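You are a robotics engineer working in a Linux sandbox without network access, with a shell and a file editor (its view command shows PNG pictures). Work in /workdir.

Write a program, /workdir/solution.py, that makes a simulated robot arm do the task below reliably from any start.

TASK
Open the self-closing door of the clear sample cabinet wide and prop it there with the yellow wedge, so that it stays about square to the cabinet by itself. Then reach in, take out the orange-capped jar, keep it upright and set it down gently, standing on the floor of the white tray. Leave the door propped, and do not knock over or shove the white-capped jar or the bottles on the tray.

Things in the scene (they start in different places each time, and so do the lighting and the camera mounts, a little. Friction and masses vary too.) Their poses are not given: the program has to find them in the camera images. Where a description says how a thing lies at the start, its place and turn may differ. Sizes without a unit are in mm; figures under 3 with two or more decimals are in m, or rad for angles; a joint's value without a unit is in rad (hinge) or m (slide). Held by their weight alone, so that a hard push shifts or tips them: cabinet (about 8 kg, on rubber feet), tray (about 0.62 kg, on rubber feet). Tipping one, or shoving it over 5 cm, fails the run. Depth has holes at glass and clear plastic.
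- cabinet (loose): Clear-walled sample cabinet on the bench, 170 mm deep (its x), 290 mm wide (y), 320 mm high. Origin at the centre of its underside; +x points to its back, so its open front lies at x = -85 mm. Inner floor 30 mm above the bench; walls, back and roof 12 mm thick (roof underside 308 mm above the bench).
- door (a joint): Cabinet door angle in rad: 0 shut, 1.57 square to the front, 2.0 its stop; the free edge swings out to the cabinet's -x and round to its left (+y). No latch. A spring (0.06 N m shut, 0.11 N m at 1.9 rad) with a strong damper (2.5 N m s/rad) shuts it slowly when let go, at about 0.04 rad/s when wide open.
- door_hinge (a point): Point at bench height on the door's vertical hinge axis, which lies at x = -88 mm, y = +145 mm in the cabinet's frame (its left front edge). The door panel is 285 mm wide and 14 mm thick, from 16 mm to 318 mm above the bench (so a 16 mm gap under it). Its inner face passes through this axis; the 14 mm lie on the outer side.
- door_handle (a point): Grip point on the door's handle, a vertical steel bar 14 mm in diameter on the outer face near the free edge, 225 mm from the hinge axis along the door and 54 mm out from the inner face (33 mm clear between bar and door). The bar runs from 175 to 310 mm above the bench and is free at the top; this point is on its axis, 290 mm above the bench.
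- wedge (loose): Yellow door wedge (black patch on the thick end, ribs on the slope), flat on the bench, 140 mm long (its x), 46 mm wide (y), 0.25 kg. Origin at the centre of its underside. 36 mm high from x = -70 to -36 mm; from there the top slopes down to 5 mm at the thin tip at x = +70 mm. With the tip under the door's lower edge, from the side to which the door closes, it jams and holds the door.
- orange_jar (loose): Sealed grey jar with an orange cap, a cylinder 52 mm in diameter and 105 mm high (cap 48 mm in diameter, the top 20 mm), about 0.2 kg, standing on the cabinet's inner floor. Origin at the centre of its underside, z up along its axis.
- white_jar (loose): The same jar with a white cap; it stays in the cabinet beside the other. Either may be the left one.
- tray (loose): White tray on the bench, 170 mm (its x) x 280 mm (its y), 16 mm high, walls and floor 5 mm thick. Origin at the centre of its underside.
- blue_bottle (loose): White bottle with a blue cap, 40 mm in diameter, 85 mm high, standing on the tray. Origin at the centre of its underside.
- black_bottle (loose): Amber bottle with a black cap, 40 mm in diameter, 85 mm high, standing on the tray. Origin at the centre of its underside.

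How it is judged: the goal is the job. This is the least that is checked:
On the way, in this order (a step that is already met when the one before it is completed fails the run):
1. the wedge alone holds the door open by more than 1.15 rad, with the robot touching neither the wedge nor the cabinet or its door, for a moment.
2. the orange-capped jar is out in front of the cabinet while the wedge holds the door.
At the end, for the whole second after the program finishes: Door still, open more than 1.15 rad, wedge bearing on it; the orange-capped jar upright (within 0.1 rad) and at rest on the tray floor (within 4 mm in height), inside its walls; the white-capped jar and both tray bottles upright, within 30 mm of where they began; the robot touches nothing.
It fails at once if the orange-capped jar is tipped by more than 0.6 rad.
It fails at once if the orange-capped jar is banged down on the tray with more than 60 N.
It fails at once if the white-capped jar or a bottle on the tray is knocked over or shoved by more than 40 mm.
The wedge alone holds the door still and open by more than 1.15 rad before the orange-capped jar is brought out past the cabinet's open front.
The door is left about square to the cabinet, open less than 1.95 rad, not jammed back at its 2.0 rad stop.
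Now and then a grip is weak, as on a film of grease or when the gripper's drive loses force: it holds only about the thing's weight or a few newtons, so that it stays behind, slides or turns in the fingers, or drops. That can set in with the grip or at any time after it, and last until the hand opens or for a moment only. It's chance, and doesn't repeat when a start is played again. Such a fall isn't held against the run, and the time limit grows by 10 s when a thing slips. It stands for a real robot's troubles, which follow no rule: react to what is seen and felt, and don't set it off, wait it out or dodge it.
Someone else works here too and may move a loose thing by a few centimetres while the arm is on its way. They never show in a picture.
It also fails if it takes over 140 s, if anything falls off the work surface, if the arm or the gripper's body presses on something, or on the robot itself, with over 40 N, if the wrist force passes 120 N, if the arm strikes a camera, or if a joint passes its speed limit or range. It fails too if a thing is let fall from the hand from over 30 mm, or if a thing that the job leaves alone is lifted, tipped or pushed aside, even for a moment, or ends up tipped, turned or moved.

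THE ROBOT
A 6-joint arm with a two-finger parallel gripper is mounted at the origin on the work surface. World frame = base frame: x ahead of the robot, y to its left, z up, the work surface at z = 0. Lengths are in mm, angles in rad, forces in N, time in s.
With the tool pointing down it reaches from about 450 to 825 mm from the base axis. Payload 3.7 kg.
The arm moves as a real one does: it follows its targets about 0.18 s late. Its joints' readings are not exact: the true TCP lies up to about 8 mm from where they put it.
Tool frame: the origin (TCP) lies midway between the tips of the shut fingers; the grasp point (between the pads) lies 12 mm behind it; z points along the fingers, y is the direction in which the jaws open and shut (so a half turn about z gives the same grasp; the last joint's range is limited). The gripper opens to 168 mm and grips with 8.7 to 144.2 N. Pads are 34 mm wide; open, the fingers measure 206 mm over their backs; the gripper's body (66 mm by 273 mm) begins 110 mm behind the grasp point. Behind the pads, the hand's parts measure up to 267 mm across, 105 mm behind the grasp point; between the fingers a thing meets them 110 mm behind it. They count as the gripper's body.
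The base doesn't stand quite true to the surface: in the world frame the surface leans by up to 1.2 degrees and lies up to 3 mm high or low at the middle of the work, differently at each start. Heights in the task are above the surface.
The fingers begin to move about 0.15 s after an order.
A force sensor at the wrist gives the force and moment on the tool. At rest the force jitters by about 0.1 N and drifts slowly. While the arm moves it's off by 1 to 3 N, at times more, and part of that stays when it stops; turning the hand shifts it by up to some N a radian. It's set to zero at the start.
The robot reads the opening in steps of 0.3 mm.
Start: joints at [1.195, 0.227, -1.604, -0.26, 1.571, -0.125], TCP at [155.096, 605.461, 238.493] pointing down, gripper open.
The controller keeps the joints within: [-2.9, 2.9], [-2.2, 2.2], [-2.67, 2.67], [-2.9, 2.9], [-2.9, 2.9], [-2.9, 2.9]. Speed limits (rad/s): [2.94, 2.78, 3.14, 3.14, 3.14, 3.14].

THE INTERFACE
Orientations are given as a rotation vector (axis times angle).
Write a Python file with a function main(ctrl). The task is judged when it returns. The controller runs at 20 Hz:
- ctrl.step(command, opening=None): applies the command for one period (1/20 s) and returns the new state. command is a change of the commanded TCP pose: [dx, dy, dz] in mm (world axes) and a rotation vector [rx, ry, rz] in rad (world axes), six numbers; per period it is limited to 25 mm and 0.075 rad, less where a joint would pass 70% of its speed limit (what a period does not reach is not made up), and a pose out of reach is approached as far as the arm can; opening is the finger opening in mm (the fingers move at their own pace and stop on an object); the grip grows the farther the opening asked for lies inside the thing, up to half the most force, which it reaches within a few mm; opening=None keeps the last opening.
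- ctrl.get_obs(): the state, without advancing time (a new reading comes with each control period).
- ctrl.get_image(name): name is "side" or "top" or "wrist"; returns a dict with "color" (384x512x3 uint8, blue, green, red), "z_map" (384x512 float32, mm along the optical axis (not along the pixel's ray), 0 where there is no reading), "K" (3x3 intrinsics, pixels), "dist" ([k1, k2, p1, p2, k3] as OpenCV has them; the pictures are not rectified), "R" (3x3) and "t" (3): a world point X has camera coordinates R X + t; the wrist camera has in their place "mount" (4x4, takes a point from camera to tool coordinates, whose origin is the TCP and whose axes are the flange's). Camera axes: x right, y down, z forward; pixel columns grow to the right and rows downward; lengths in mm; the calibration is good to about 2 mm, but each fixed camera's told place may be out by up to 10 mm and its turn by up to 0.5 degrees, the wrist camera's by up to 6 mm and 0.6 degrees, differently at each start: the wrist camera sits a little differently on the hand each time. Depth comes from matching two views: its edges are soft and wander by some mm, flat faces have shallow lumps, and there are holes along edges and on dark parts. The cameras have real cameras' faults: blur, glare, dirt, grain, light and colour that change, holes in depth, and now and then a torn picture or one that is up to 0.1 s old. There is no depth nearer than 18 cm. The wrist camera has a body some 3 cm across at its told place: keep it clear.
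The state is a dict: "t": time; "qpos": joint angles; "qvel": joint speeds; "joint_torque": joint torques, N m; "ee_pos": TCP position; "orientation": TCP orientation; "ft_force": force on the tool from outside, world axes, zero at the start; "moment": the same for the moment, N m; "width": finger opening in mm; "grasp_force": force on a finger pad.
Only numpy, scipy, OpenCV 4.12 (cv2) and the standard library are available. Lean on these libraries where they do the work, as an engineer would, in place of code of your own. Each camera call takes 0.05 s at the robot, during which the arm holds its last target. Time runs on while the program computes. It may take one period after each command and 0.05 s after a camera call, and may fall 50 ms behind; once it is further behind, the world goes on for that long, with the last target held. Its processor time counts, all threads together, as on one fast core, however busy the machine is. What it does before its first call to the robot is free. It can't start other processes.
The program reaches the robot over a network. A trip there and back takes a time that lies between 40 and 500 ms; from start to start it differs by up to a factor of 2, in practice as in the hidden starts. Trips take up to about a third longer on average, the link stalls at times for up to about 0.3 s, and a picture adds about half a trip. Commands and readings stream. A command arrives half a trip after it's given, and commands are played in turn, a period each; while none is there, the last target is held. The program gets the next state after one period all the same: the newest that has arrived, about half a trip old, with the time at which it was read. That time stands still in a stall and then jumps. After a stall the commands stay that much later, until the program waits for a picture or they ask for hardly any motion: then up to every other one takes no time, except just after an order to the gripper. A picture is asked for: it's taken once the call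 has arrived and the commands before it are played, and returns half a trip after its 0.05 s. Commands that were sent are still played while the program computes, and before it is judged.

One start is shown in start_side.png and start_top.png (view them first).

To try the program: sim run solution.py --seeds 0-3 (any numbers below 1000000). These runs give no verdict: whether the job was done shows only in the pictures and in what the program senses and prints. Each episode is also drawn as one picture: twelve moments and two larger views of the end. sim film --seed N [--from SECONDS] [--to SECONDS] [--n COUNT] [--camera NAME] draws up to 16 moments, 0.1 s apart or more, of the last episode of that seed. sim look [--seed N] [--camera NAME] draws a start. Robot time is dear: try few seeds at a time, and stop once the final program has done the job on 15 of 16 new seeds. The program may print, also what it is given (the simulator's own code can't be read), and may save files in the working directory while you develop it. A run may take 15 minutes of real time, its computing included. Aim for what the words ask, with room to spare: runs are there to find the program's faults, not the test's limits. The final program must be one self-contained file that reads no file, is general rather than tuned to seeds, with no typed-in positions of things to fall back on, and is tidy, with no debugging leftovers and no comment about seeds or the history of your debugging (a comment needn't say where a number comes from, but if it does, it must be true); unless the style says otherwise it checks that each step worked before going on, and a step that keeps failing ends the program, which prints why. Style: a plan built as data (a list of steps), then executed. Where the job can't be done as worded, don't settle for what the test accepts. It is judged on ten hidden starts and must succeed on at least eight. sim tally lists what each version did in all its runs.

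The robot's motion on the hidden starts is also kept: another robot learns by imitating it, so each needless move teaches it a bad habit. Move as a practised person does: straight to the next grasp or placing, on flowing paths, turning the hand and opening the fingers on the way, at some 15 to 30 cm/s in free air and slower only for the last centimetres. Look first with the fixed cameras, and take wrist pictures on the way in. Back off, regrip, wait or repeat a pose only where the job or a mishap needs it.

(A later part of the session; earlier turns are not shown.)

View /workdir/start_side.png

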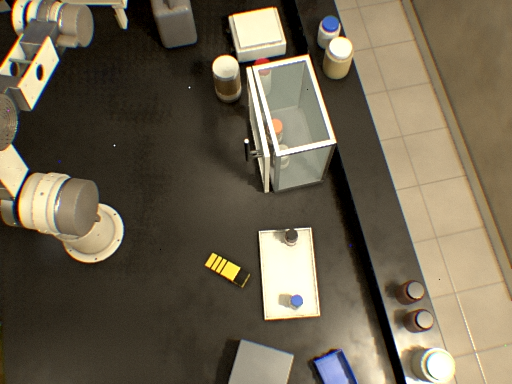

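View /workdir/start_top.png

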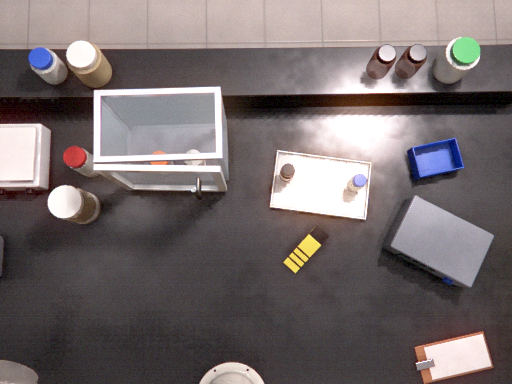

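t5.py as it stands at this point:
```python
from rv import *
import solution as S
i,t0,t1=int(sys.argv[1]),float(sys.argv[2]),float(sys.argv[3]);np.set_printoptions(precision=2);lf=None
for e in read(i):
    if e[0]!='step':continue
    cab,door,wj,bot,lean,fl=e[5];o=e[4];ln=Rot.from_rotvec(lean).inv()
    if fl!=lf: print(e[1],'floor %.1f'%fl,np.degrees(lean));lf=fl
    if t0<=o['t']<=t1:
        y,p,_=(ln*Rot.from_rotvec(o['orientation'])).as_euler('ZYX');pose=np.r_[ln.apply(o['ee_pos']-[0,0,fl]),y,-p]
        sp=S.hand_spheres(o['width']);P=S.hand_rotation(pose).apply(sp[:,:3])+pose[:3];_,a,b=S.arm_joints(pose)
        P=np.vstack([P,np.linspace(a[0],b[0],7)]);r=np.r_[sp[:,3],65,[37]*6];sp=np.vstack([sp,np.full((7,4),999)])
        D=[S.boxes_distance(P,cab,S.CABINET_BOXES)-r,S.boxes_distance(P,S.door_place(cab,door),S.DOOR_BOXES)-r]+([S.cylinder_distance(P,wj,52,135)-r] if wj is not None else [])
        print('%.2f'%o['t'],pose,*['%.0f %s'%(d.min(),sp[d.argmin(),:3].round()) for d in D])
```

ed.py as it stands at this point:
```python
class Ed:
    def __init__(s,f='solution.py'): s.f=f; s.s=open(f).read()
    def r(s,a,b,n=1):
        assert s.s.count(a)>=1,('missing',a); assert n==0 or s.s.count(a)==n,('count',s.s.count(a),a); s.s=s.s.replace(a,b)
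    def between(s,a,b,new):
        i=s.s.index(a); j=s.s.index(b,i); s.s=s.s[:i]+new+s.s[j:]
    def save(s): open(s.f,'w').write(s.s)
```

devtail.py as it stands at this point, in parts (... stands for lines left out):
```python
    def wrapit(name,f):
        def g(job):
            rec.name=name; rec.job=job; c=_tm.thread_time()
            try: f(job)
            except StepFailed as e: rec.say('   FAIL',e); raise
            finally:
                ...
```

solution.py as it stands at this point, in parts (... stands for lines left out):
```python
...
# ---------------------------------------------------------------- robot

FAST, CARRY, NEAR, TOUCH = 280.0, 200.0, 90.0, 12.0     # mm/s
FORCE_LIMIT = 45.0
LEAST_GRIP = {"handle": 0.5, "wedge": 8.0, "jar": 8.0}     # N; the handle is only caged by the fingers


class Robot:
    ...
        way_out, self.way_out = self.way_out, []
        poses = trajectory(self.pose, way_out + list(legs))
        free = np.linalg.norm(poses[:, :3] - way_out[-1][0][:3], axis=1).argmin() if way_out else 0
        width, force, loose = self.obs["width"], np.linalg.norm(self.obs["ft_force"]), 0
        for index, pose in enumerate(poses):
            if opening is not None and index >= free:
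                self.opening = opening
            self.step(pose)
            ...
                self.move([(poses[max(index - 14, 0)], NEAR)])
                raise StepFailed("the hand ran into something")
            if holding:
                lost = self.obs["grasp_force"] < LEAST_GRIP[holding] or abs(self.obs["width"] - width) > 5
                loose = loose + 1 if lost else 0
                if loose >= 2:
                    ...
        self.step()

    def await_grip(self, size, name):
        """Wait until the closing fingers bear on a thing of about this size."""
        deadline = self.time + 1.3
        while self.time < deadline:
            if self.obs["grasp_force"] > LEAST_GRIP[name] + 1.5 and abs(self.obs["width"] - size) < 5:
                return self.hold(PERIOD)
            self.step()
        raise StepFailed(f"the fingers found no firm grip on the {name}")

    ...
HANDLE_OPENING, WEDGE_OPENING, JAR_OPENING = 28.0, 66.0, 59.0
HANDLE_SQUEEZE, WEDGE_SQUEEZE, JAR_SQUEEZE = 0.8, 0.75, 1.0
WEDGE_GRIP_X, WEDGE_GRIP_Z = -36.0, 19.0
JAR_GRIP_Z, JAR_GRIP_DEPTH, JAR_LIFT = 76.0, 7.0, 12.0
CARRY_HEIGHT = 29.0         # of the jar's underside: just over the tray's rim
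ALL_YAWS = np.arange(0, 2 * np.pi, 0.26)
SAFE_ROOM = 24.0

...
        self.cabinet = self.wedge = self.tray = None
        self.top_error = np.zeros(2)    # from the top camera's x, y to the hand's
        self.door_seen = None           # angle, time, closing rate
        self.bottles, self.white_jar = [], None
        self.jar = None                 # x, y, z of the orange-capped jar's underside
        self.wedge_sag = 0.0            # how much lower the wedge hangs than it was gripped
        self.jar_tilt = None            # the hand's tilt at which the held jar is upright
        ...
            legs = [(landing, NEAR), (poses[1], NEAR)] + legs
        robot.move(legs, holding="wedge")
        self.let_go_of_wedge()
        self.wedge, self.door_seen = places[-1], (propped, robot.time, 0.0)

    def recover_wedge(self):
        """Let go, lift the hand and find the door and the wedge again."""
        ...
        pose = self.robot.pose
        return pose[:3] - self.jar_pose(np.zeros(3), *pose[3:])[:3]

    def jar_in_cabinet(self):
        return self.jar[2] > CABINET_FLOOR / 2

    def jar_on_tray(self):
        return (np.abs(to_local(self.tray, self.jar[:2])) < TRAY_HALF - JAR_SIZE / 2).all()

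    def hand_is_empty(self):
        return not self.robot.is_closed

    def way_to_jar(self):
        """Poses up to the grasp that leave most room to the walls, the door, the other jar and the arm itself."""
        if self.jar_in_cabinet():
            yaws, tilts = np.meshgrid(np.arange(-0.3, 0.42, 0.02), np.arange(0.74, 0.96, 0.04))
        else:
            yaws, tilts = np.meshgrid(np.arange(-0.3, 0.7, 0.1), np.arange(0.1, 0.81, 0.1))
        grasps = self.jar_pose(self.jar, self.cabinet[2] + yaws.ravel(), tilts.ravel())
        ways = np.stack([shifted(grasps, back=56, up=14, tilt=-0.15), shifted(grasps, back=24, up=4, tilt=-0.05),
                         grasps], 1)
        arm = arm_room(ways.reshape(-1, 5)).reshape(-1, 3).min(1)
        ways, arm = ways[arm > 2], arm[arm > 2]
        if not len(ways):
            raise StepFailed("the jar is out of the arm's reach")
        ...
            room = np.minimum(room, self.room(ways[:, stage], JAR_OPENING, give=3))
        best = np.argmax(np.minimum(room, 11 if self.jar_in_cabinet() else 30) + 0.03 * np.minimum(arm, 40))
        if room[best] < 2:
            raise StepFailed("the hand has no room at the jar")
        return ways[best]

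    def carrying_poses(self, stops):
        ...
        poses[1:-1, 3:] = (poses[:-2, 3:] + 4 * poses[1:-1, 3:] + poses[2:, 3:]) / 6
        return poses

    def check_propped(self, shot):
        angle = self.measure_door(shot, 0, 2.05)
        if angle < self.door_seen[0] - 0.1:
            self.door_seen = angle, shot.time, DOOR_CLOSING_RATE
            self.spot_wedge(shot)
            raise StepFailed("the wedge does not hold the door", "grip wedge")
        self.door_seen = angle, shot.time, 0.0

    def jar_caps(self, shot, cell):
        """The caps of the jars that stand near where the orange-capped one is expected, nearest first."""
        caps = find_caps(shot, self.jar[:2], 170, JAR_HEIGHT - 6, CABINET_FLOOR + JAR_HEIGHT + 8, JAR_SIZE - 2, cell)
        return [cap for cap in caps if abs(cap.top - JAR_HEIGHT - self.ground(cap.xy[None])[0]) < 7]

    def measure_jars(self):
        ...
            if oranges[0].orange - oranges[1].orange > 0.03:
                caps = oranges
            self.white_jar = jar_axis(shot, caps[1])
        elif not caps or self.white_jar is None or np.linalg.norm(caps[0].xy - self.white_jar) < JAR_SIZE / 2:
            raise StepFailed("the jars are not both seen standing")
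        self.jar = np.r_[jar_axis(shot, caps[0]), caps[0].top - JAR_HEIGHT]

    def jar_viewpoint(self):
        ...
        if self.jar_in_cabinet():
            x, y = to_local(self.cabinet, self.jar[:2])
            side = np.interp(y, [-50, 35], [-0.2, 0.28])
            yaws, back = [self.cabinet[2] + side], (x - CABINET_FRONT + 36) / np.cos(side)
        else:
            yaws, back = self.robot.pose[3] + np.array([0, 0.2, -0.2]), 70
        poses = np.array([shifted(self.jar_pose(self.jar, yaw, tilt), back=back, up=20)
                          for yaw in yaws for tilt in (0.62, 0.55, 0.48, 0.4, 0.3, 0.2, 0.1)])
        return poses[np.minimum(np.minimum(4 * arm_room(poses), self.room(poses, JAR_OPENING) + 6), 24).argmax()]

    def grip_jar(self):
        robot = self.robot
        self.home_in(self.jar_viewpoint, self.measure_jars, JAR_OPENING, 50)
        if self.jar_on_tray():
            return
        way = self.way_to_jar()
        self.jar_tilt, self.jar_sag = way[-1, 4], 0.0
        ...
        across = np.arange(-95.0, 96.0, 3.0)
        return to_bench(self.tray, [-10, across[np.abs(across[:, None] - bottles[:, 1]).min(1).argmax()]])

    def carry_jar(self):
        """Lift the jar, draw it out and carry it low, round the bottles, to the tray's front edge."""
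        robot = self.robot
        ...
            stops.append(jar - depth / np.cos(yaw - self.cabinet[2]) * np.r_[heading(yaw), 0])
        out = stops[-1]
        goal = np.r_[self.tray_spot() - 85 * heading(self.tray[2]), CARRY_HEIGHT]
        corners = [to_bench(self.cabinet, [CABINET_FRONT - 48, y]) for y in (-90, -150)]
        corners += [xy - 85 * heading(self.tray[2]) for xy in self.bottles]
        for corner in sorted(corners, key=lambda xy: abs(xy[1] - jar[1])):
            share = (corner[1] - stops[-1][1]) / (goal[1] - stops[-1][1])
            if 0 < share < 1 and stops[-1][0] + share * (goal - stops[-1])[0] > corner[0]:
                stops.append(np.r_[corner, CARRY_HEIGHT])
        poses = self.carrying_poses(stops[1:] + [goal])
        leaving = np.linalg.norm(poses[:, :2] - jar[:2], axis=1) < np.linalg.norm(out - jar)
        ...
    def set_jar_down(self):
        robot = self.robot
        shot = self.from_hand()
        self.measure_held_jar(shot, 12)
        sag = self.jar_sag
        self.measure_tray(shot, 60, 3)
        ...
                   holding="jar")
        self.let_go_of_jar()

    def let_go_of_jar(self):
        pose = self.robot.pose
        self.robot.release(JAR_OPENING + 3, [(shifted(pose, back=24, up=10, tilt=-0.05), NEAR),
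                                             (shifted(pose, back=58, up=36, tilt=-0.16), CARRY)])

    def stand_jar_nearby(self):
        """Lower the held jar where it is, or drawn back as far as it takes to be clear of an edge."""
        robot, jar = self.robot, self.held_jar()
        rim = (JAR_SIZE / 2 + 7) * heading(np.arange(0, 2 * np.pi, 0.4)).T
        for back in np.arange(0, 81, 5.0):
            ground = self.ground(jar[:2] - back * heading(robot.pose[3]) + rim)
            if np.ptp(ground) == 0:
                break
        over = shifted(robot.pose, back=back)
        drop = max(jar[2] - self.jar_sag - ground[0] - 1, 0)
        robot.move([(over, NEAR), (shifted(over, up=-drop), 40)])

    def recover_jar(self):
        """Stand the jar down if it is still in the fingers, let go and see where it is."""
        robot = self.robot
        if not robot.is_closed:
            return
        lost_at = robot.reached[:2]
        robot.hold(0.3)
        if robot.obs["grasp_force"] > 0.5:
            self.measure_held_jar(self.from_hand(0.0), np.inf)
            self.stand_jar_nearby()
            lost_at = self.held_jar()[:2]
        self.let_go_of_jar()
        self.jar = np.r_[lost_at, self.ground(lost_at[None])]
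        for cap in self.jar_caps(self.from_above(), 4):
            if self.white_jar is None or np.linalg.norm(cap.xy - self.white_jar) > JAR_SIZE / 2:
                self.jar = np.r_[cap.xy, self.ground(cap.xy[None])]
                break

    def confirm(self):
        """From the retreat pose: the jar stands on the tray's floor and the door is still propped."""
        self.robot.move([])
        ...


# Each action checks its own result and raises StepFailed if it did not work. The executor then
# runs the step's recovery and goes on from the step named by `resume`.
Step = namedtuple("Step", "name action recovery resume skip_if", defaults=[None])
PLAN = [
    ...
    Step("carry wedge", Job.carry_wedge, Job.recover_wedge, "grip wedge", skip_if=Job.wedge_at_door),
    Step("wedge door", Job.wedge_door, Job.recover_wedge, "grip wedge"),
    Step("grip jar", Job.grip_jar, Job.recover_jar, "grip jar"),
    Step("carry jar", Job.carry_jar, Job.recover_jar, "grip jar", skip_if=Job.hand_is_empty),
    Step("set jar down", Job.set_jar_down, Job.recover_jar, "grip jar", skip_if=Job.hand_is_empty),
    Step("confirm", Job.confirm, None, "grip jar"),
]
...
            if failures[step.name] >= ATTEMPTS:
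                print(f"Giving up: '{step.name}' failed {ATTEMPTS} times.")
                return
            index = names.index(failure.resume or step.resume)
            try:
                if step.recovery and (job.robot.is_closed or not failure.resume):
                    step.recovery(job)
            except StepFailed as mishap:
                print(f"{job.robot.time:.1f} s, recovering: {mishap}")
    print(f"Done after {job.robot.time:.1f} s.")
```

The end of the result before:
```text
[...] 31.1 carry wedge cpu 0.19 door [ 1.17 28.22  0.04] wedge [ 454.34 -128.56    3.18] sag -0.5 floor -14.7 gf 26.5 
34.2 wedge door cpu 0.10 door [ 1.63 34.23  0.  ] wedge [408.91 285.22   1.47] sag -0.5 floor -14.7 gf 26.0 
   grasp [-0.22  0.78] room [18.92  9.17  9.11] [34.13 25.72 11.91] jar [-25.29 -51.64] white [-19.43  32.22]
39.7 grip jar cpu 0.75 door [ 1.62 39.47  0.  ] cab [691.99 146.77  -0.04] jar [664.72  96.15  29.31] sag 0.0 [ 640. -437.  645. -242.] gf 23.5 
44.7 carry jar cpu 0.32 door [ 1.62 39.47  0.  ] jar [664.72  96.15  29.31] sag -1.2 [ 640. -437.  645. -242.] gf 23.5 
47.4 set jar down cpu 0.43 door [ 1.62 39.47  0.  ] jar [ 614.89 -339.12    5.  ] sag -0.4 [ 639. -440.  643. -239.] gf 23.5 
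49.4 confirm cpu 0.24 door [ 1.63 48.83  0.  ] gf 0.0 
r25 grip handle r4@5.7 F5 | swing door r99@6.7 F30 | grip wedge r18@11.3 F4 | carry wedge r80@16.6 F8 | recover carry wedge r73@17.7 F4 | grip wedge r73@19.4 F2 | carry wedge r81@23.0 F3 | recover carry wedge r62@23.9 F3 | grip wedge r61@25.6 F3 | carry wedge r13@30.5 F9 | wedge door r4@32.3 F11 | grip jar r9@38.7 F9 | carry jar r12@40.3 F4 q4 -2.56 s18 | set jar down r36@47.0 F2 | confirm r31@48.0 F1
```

```bash
cd /workdir && sim film --seed 205 --from 34.4 --to 41 --n 12; python3 rv.py 24 im; python3 t5.py 24 24 25.2; python3 rv.py 24 34.4 40.5 3; cat rv.py
```

View /workdir/v.png

```text
picture: /workdir/pics/part_4_205.png
grip handle floor -5.5 [ 0.22 -0.59  0.  ]
grip handle floor -5.2 [ 0.22 -0.59  0.  ]
grip wedge floor -7.1 [ 0.22 -0.59  0.  ]
grip wedge floor -10.0 [ 0.22 -0.59  0.  ]
grip wedge floor -8.8 [ 0.22 -0.59  0.  ]
wedge door floor -9.6 [ 0.22 -0.59  0.  ]
24.00 [469.42 -46.93  33.72  -1.29   0.  ] 13 [  33. -137. -262.] 39 [999. 999. 999.]
24.05 [468.81 -44.93  32.1   -1.29   0.  ] 15 [  33. -137. -262.] 37 [999. 999. 999.]
24.10 [467.62 -42.16  29.76  -1.29   0.  ] 18 [  33. -137. -262.] 34 [999. 999. 999.]
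24.13 [466.61 -39.99  28.02  -1.29   0.  ] 20 [  33. -137. -262.] 33 [999. 999. 999.]
24.19 [464.68 -35.83  25.1   -1.29   0.  ] 24 [  33. -137. -262.] 30 [999. 999. 999.]
24.24 [463.15 -32.09  23.21  -1.29   0.  ] 26 [  33. -137. -262.] 26 [999. 999. 999.]
24.29 [461.87 -28.24  22.11  -1.29   0.  ] 28 [  33. -137. -262.] 22 [999. 999. 999.]
24.35 [460.62 -23.6   21.6   -1.29   0.  ] 29 [  33. -137. -262.] 18 [999. 999. 999.]
24.40 [459.54 -19.49  21.47  -1.29   0.  ] 30 [  33. -137. -262.] 14 [999. 999. 999.]
24.44 [458.67 -16.    21.57  -1.29   0.  ] 31 [  33. -137. -262.] 11 [999. 999. 999.]
24.49 [457.67 -11.79  21.83  -1.29   0.  ] 31 [  33. -137. -262.] 8 [999. 999. 999.]
24.55 [456.47  -6.87  22.16  -1.3    0.  ] 32 [  33. -137. -262.] 5 [999. 999. 999.]
24.60 [455.33  -2.67  22.36  -1.3    0.  ] 33 [  33. -137. -262.] 2 [999. 999. 999.]
24.64 [454.27   0.78  22.43  -1.3    0.  ] 34 [  33. -137. -262.] -1 [999. 999. 999.]
24.70 [452.62   5.43  22.42  -1.3    0.  ] 35 [  33. -137. -262.] -3 [999. 999. 999.]
24.74 [451.34   8.56  22.38  -1.31   0.  ] 36 [  33. -137. -262.] -5 [999. 999. 999.]
24.79 [449.71  12.11  22.32  -1.32   0.  ] 37 [  33. -137. -262.] -6 [999. 999. 999.]
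24.83 [448.3   14.91  22.28  -1.33   0.  ] 39 [  33. -137. -262.] -7 [999. 999. 999.]
24.90 [446.02  19.15  22.28  -1.35   0.  ] 41 [  33. -137. -262.] -9 [999. 999. 999.]
24.95 [444.15  21.95  22.21  -1.37   0.  ] 42 [  33. -137. -262.] -11 [999. 999. 999.]
24.99 [442.51  24.18  22.11  -1.38   0.  ] 44 [  33. -137. -262.] -14 [999. 999. 999.]
25.05 [440.41  27.23  22.08  -1.4    0.  ] 46 [  33. -137. -262.] -16 [999. 999. 999.]
25.10 [438.78  29.91  22.11  -1.41   0.01] 47 [  33. -137. -262.] -18 [999. 999. 999.]
25.14 [437.43  32.33  22.11  -1.43   0.01] 49 [  33. -137. -262.] -19 [999. 999. 999.]
25.20 [435.61  35.85  22.1   -1.45   0.01] 51 [  33. -137. -262.] -20 [999. 999. 999.]
grip jar floor -11.9 [ 0.22 -0.59  0.  ]
carry jar floor -13.8 [ 0.22 -0.59  0.  ]
recover carry jar floor -9.6 [ 0.22 -0.59  0.  ]
grip jar floor -9.0 [ 0.22 -0.59  0.  ]
grip jar floor -8.9 [ 0.22 -0.59  0.  ]
grip jar floor -8.8 [ 0.22 -0.59  0.  ]
34.51 carry jar v200 [568.2 -41.4 106.8] [-0.5 -0.7 -1.8] op51.0 w51.6 g22.6
34.67 carry jar v200 [561.1 -72.1 104.7] [-0.5 -0.3 -1.5] op51.8 w51.6 g22.6
34.81 carry jar v200 [555.  -99.3 103.2] [-1.  -0.7 -0.9] op51.8 w51.6 g22.6
34.96 carry jar v200 [ 548.5 -128.2  102.1] [ 0.1 -1.2 -2.3] op51.8 w51.6 g22.6
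35.12 recover c v  0 [ 541.7 -158.   100.2] [-0.7 -0.3 -3.9] op51.8 w51.9 g3.3
35.27 recover c v  0 [ 535.4 -187.3   99. ] [-0.3 -1.4 -2.5] op51.8 w51.9 g3.3
35.79 IMG wrist [ 525.9 -231.5   96. ]
35.94 recover c v 34 [ 526.  -231.7   96.1] [ 0.4 -0.2 -1.7] op51.8 w51.9 g3.3
36.10 recover c v 87 [ 525.8 -232.2   96.2] [ 0.3 -0.1 -1.8] op51.8 w51.9 g3.3
36.25 recover c v 70 [ 525.3 -233.    96.3] [ 0.7 -0.4 -1.9] op51.8 w51.9 g3.3
36.39 recover c v 37 [ 520.4 -233.    96.3] [ 0.7 -0.7 -1.7] op51.8 w51.9 g3.3
36.55 recover c v 40 [ 508.6 -234.2   95.7] [-0.2 -0.7 -2.1] op51.8 w51.9 g3.3
36.69 recover c v 40 [ 499.6 -235.6   94.3] [-0.7 -0.5 -1.4] op51.8 w51.9 g3.3
36.83 recover c v 39 [ 496.1 -235.3   89.9] [-0.6  0.2 -1.7] op51.8 w51.9 g3.3
37.00 recover c v 19 [ 496.  -234.2   83.6] [-1.   0.7  1.7] op51.8 w51.9 g3.2
37.14 recover c v  1 [ 496.4 -234.1   79. ] [-2.2  0.4  6.5] op51.8 w51.9 g3.6
37.29 recover c v  0 [ 496.4 -234.1   73.4] [-3.2  0.6  7.1] op62.0 w51.9 g4.5
37.83 IMG top [ 496.  -234.4   68.2]
38.05 grip jar v 34 [ 496.  -234.5   68. ] [ 0.3 -0.4  0.1] op62.0 w62.0 g0.0
38.18 grip jar v 88 [ 495.9 -234.6   68. ] [ 0.3 -0.6  0.2] op62.0 w62.0 g0.0
38.34 grip jar v129 [ 495.9 -234.7   68.1] [ 0.5 -0.5  0. ] op62.0 w62.0 g0.0
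38.50 grip jar v153 [ 491.3 -234.2   69. ] [ 0.5  0.  -0.4] op62.0 w62.0 g0.0
38.65 grip jar v 61 [ 480.5 -235.4   73.4] [0.8 0.9 0.4] op59.0 w62.0 g0.0
38.80 grip jar v 38 [ 465.1 -237.    80.5] [-0.6 -0.2 -0.9] op59.0 w62.0 g0.0
38.95 grip jar v 41 [ 456.4 -244.2   89.2] [-0.7 -0.9  0.6] op59.0 w62.0 g0.0
39.10 grip jar v 44 [ 453.4 -249.    90. ] [ 0.4 -0.3  0.4] op59.0 w59.6 g0.0
39.24 grip jar v 18 [ 450.  -248.8   86.6] [-0.3 -0.4  0.5] op59.0 w58.9 g0.0
39.78 IMG top [ 441.3 -248.4   77. ]
40.27 IMG wrist [ 440.  -248.5   73.9]
40.37 grip jar v 41 [ 440.1 -248.4   74. ] [ 0.3 -0.6  0.2] op59.0 w58.9 g0.0
import pickle,sys,numpy as np,cv2
from util import *
def read(i):
    f=open(f'rec/r{i}.pkl','rb');o=[]
    while 1:
        try:o.append(pickle.load(f))
        except Exception: return o
def world(im,o):
    im=dict(im)
    if 'mount' in im:
        T=np.eye(4);T[:3,:3]=Rot.from_rotvec(o['orientation']).as_matrix();T[:3,3]=o['ee_pos'];T=T@im['mount']
        im['R']=T[:3,:3].T;im['t']=-im['R']@T[:3,3]
    return im
if __name__=='__main__':
  L=read(sys.argv[1])
  if sys.argv[2]=='im':
    a=[]
    for e in L:
        if e[0]=='image' and e[2] in (sys.argv[3:] or ['wrist']):
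            W,ok=cloud(world(e[3],e[4]));h=dz(W[...,2],-15,160 if e[1]!='grip handle' and e[2]=='wrist' else 340);h[~ok]=0;c=e[3]['color'].copy()
            cv2.putText(c,'%s %.1f'%(e[1],e[4]['t']),(5,378),0,.6,(0,0,255),2);a.append(np.vstack([c,h]))
    n=3 if len(a)<=6 else 4
    while len(a)%n:a.append(a[0]*0)
    cv2.imwrite('v.png',np.vstack([np.hstack(a[i:i+n]) for i in range(0,len(a),n)]))
  else:
    t0,t1,k=map(float,sys.argv[2:5]);np.set_printoptions(precision=1)
    for n,e in enumerate(L):
        if e[0]=='obs':continue
        o=e[4]
        if t0<=o['t']<=t1:
            if e[0]=='image':print('%.2f'%o['t'],'IMG',e[2],o['ee_pos'])
            elif n%k==0: print('%.2f'%o['t'],e[1][:9],'v%3.0f'%(20*np.linalg.norm(e[2][:3])),o['ee_pos'],o['ft_force'],'op%.1f w%.1f g%.1f'%(e[3],o['width'],o['grasp_force']))
```

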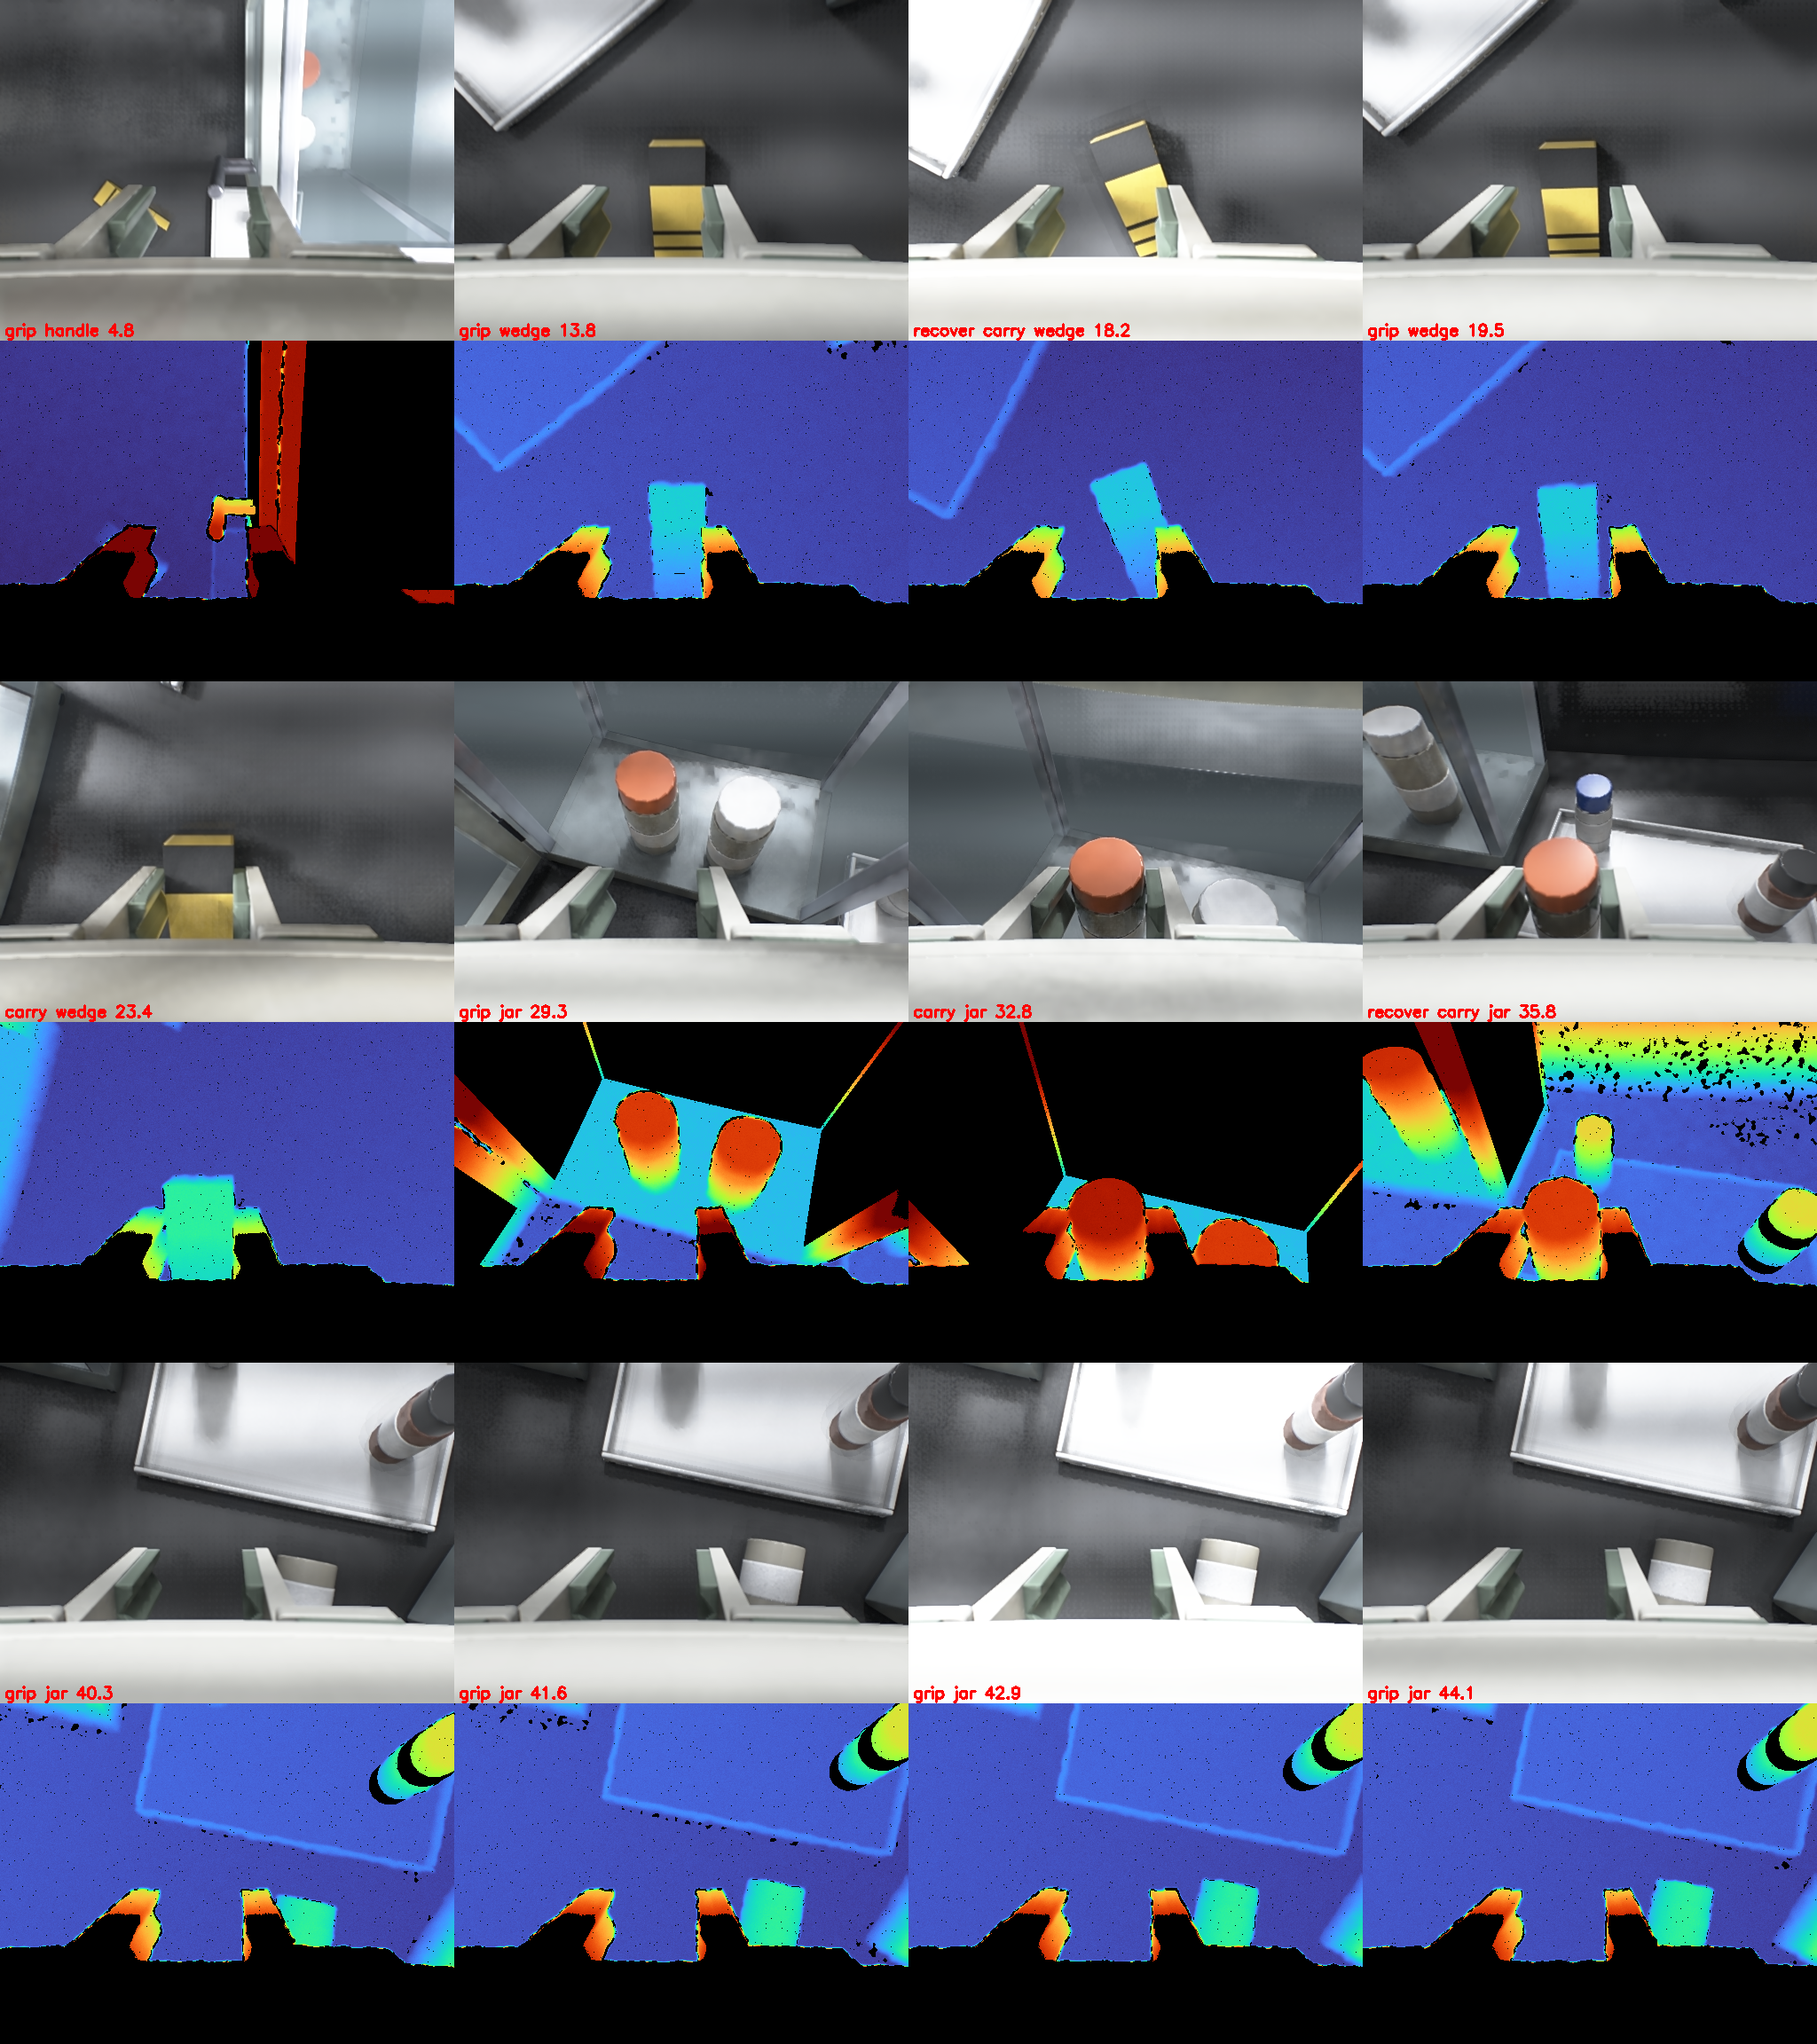

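```bash
cd /workdir && sim film --seed 205 --from 37.0 --to 39.6 --n 12 --camera wrist; python3 - <<'E'
from rv import *
import solution as S
np.set_printoptions(precision=2,suppress=True,linewidth=200)
for n,e in enumerate(read(24)):
    if e[0]=='step' and 33<e[4]['t']<39.6 and n%4==0:
        o=e[4];y,p,_=Rot.from_rotvec(o['orientation']).as_euler('ZYX');print('%.2f'%o['t'],o['ee_pos'],'%.2f %.2f'%(y,-p),o['qpos'])
E
```

```text
picture: /workdir/pics/part_5_205.png
33.16 [674.05  18.7  109.19] 0.17 0.91 [-0.24  1.14 -2.09 -2.53  1.9  -0.26]
33.36 [669.73  18.74 107.36] 0.17 0.90 [-0.24  1.13 -2.11 -2.53  1.9  -0.27]
33.56 [653.79  15.69 108.49] 0.18 0.88 [-0.25  1.1  -2.18 -2.53  1.9  -0.29]
33.76 [633.12  12.32 109.05] 0.20 0.86 [-0.28  1.08 -2.25 -2.57  1.93 -0.33]
33.97 [610.72   8.82 106.95] 0.26 0.86 [-0.34  1.08 -2.32 -2.59  2.02 -0.42]
34.16 [590.44   3.7  107.01] 0.33 0.86 [-0.41  1.07 -2.4  -2.6   2.11 -0.54]
34.37 [574.67 -16.09 107.38] 0.38 0.87 [-0.5   1.06 -2.45 -2.59  2.2  -0.66]
34.57 [565.57 -52.58 105.93] 0.38 0.90 [-0.61  1.07 -2.47 -2.57  2.28 -0.76]
34.77 [556.8  -91.33 103.71] 0.33 0.91 [-0.7   1.07 -2.48 -2.56  2.32 -0.8 ]
34.96 [ 548.49 -128.24  102.15] 0.27 0.91 [-0.78  1.08 -2.48 -2.55  2.33 -0.82]
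35.16 [ 539.95 -165.99   99.75] 0.20 0.91 [-0.84  1.09 -2.47 -2.56  2.32 -0.81]
35.37 [ 531.25 -207.27   98.59] 0.12 0.91 [-0.91  1.09 -2.44 -2.55  2.32 -0.8 ]
35.94 [ 525.97 -231.72   96.14] 0.07 0.91 [-0.94  1.1  -2.42 -2.55  2.31 -0.78]
36.14 [ 525.77 -232.35   96.19] 0.07 0.91 [-0.94  1.1  -2.42 -2.55  2.31 -0.78]
36.35 [ 522.56 -233.1    96.38] 0.07 0.91 [-0.95  1.1  -2.43 -2.56  2.31 -0.79]
36.55 [ 508.59 -234.2    95.68] 0.07 0.91 [-0.98  1.11 -2.47 -2.58  2.33 -0.82]
36.75 [ 497.62 -235.9    92.95] 0.07 0.91 [-1.01  1.12 -2.5  -2.6   2.34 -0.85]
36.94 [ 495.77 -234.41   85.51] 0.07 0.91 [-1.02  1.16 -2.49 -2.61  2.35 -0.86]
37.14 [ 496.35 -234.14   78.98] 0.07 0.91 [-1.02  1.19 -2.47 -2.63  2.35 -0.86]
37.34 [ 496.37 -234.03   71.86] 0.07 0.92 [-1.02  1.22 -2.46 -2.64  2.35 -0.86]
37.99 [ 495.96 -234.52   68.07] 0.07 0.91 [-1.02  1.23 -2.45 -2.65  2.35 -0.86]
38.18 [ 495.94 -234.56   67.99] 0.07 0.91 [-1.02  1.23 -2.45 -2.65  2.35 -0.86]
38.39 [ 495.31 -234.55   68.21] 0.07 0.91 [-1.02  1.23 -2.45 -2.65  2.35 -0.86]
38.59 [ 485.31 -234.81   71.37] 0.07 0.89 [-1.03  1.18 -2.51 -2.62  2.34 -0.89]
38.80 [ 465.09 -236.96   80.46] 0.06 0.83 [-1.06  1.05 -2.61 -2.52  2.31 -0.95]
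39.00 [ 455.31 -246.54   90.29] 0.06 0.76 [-1.05  0.83 -2.67 -2.32  2.23 -0.97]
39.19 [ 451.13 -248.9    87.99] 0.07 0.64 [-0.99  0.62 -2.67 -2.07  2.12 -0.96]
```

View /workdir/pics/part_5_205.png

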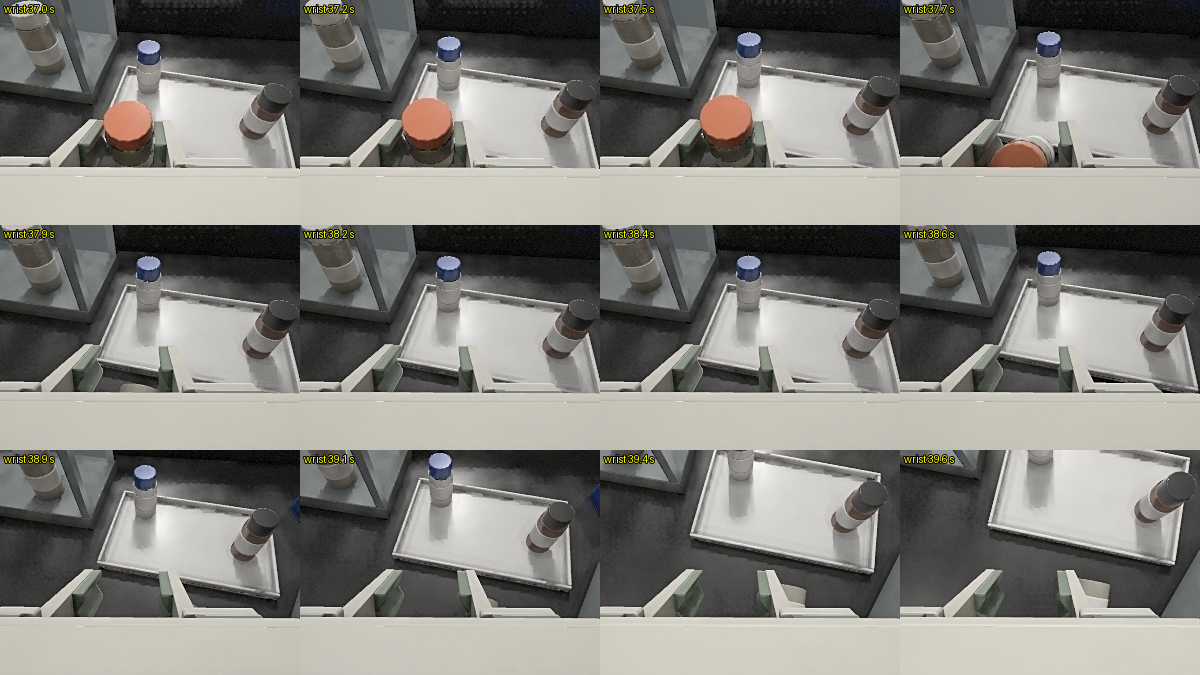

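```bash
cd /workdir && python3 - <<'E'
from ed import Ed
e=Ed('solution.py')
e.r("FORCE_LIMIT = 45.0\nLEAST_GRIP = {\"handle\": 0.5, \"wedge\": 8.0, \"jar\": 8.0}     # N; the handle is only caged by the fingers\n","FORCE_LIMIT, FIRM_GRIP, WEAK_GRIP, NO_GRIP = 45.0, 8.0, 6.0, 0.5    # N\n")
e.r('''np.linalg.norm(self.obs["ft_force"]), 0
''','''np.linalg.norm(self.obs["ft_force"]), 0
        least_grip = np.clip(self.obs["grasp_force"] / 2, NO_GRIP, WEAK_GRIP)
''')
e.r('< LEAST_GRIP[holding] or','< least_grip or')
e.r('> LEAST_GRIP[name] + 1.5 and abs(','> FIRM_GRIP and abs(')
e.r('''                return self.hold(PERIOD)
''','''                return
''')
e.r("bear on a thing of about","bear firmly on a thing of about")
e.r("JAR_LIFT = 76.0, 7.0, 12.0\n","JAR_LIFT = 76.0, 7.0, 12.0\nMOST_JAR_SAG = 20.0         # any lower in the fingers, and the pads leave the jar's body\n")
e.between("    def jar_in_cabinet(self):","    def way_to_jar(self):",'''    def jar_in_cabinet(self):
        return self.jar[2] > CABINET_FLOOR / 2

    def over_tray(self, jar, margin=0.0):
        return (np.abs(to_local(self.tray, jar[:2])) < TRAY_HALF - JAR_SIZE / 2 - margin).all()

    def hand_is_empty(self):
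        return not self.robot.is_closed

    def jar_is_at_tray(self):
        return self.hand_is_empty() or np.linalg.norm(self.held_jar()[:2] - self.tray_spot()) < 100

''')
e.r('''            yaws, tilts = np.meshgrid(np.arange(-0.3, 0.42, 0.02), np.arange(0.74, 0.96, 0.04))
        else:
            yaws, tilts = np.meshgrid(np.arange(-0.3, 0.7, 0.1), np.arange(0.1, 0.81, 0.1))
        grasps = self.jar_pose(self.jar, self.cabinet[2] + yaws.ravel(), tilts.ravel())
        ways = np.stack([shifted(grasps, back=56, up=14, tilt=-0.15), shifted(grasps, back=24, up=4, tilt=-0.05),
                         grasps], 1)
''','''            yaws, tilts = np.meshgrid(np.arange(-0.3, 0.42, 0.02), np.arange(0.74, 0.96, 0.04))
            stages = [(56, 14, -0.15), (24, 4, -0.05), (0, 0, 0)]
        else:
            yaws, tilts = np.meshgrid(np.arange(-0.3, 0.7, 0.1), np.arange(0.3, 0.61, 0.1))
            stages = [(10, 55, -0.1), (0, 30, 0), (0, 0, 0)]
        grasps = self.jar_pose(self.jar, self.cabinet[2] + yaws.ravel(), tilts.ravel())
        ways = np.stack([shifted(grasps, *stage) for stage in stages], 1)
''')
e.r('''            raise StepFailed("the hand has no room at the jar")
''','''            raise StepFailed("the hand has no room at the jar", "grip wedge" if self.door() < DOOR_ROOMY - 0.06 else None)
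''')
e.between("    def check_propped(self, shot):","    def jar_caps(",'''    def check_propped(self, shot):
        """The door may settle on the wedge a little when the hand lets go, but hardly after that."""
        before, angle = self.door(), self.measure_door(shot, 0, 2.05)
        allowed, self.door_settled = 0.06 if self.door_settled else 0.14, True
        if angle < before - allowed:
            self.door_seen = angle, shot.time, DOOR_CLOSING_RATE
            self.spot_wedge(shot)
            raise StepFailed("the wedge does not hold the door", "grip wedge")
        along = -to_local(door_place(self.cabinet, before), self.wedge[:2])[1]
        self.wedge, self.door_seen = self.propping_place(angle, along), (angle, shot.time, 0.0)

''')
e.r("        self.wedge, self.door_seen = places[-1], (propped, robot.time, 0.0)\n","        self.wedge, self.door_seen, self.door_settled = places[-1], (propped, robot.time, 0.0), False\n")
e.r("        self.bottles, self.white_jar = [], None\n","        self.door_settled = False       # whether it has been seen resting on the wedge\n        self.bottles, self.white_jar = [], None\n")
e.r('''        elif not caps or self.white_jar is None or np.linalg.norm(caps[0].xy - self.white_jar) < JAR_SIZE / 2:
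            raise StepFailed("the jars are not both seen standing")
''','''        elif self.white_jar is None:
            raise StepFailed("the two jars are not both seen")
        elif not caps or np.linalg.norm(caps[0].xy - self.white_jar) < JAR_SIZE / 2:
            raise StepFailed("the orange-capped jar is not seen standing")
''')
e.r('''            yaws, back = [self.cabinet[2] + side], (x - CABINET_FRONT + 36) / np.cos(side)
        else:
            yaws, back = self.robot.pose[3] + np.array([0, 0.2, -0.2]), 70
        poses = np.array([shifted(self.jar_pose(self.jar, yaw, tilt), back=back, up=20)
''','''            yaws, back, up = [self.cabinet[2] + side], (x - CABINET_FRONT + 36) / np.cos(side), 20
        else:
            yaws, back, up = self.robot.pose[3] + np.array([0, 0.2, -0.2]), 25, 70
        poses = np.array([shifted(self.jar_pose(self.jar, yaw, tilt), back, up)
''')
e.r("        if self.jar_on_tray():\n","        if self.over_tray(self.jar):\n")
e.between("    def carry_jar(self):","        corners = [to_bench(self.cabinet, [CABINET_FRONT - 48",'''    def lift_jar(self):
        lift = JAR_LIFT if self.jar_in_cabinet() else CARRY_HEIGHT
        self.robot.move([(shifted(self.robot.pose, up=lift), 60)], holding="jar")
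        self.measure_held_jar(self.from_hand(0.15), 4)

    def carry_jar(self):
        """Draw the jar out and carry it low, round the bottles, to the tray's front edge."""
        robot, height = self.robot, CARRY_HEIGHT + self.jar_sag
        jar, yaw = self.held_jar(), robot.pose[3]
        stops = [jar]
        x, y = to_local(self.cabinet, jar[:2])
        depth = x - CABINET_FRONT + 40
        if depth > 5 and abs(y) < CABINET_INSIDE[1]:
            stops.append(jar - depth / np.cos(yaw - self.cabinet[2]) * np.r_[heading(yaw), 0])
        out = stops[-1]
        goal = np.r_[self.tray_spot() - 85 * heading(self.tray[2]), height]
''')
e.r("stops.append(np.r_[corner, CARRY_HEIGHT])","stops.append(np.r_[corner, height])")
e.r("self.measure_held_jar(shot, 12)","self.measure_held_jar(shot, MOST_JAR_SAG)")
e.between("    def let_go_of_jar(self):","        self.jar = np.r_[lost_at,",'''    def let_go_of_jar(self):
        """Open and back away; over the bare bench, where the arm cannot fold that far, rise instead."""
        pose = self.robot.pose
        if self.ground(pose[None, :2])[0] > 0:
            self.robot.release(JAR_OPENING + 3, [(shifted(pose, back=24, up=10, tilt=-0.05), NEAR),
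                                                 (shifted(pose, back=58, up=36, tilt=-0.16), CARRY)])
        else:
            self.robot.release(JAR_OPENING + 20, [(np.r_[pose[:2], JAR_HEIGHT + 35, pose[3], pose[4] - 0.2], NEAR)])

    def recover_jar(self):
        """Let go of the jar and see where it is, unless it still hangs where it cannot be stood down."""
        robot = self.robot
        if self.hand_is_empty():
            return None
        lost_at = robot.reached[:2]
        robot.hold(0.3)
        if robot.obs["grasp_force"] > NO_GRIP:
            self.measure_held_jar(self.from_hand(0.0), np.inf)
            jar = self.held_jar()
            lost_at, gap = jar[:2], jar[2] - self.jar_sag - self.ground(jar[None, :2])[0]
            over_floor = (np.abs(to_local(self.cabinet, jar[:2])) < [-CABINET_FRONT - JAR_SIZE / 2, 145]).all()
            if gap > 4 and self.jar_sag < MOST_JAR_SAG and not (over_floor or self.over_tray(jar, 10)):
                return "carry jar"
            if gap > 1:
                robot.move([(shifted(robot.pose, up=-gap), 25)])
        self.let_go_of_jar()
''')
e.r('''                self.jar = np.r_[cap.xy, self.ground(cap.xy[None])]
                break
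''','''                self.jar = np.r_[cap.xy, self.ground(cap.xy[None])]
                break
        return None
''')
e.r('''    Step("carry jar", Job.carry_jar, Job.recover_jar, "grip jar", skip_if=Job.hand_is_empty),
''','''    Step("lift jar", Job.lift_jar, Job.recover_jar, "grip jar", skip_if=Job.hand_is_empty),
    Step("carry jar", Job.carry_jar, Job.recover_jar, "grip jar", skip_if=Job.jar_is_at_tray),
''')
e.r("# runs the step's recovery and goes on from the step named by `resume`.","# runs the step's recovery and goes on from `resume`, unless failure or recovery names another step.")
e.r('''            index = names.index(failure.resume or step.resume)
''','''            resume = failure.resume or step.resume
''')
e.r('''                    step.recovery(job)
''','''                    resume = step.recovery(job) or resume
''')
e.r('''recovering: {mishap}")
''','''recovering: {mishap}")
            index = names.index(resume)
''')
e.save()
e=Ed('devtail.py');e.r("try: f(job)","try: return f(job)");e.save()
E
python3 - <<'E'
import sys;sys.path.insert(0,'/workdir')
import os;os.chdir('/workdir')
from rv import *
im=[e for e in read(24) if e[0]=='image' and e[2]=='wrist'][0][3];M=np.linalg.inv(im['mount'])
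for t in (.3,.5,.9):
  for dx in(-20,0,20):
    p=np.array([29*np.sin(t)+dx*np.cos(t),0,-7-29*np.cos(t)+dx*np.sin(t),1]);c=M@p;print(t,dx,c[2].round(),(im['K']@c[:3]/c[2]).round())
E
```

```text
0.3 -20 199.0 [225. 282.   1.]
0.3 0 200.0 [225. 246.   1.]
0.3 20 201.0 [225. 210.   1.]
0.5 -20 196.0 [224. 272.   1.]
0.5 0 201.0 [225. 235.   1.]
0.5 20 206.0 [226. 201.   1.]
0.9 -20 194.0 [224. 247.   1.]
0.9 0 206.0 [226. 216.   1.]
0.9 20 218.0 [228. 189.   1.]
```

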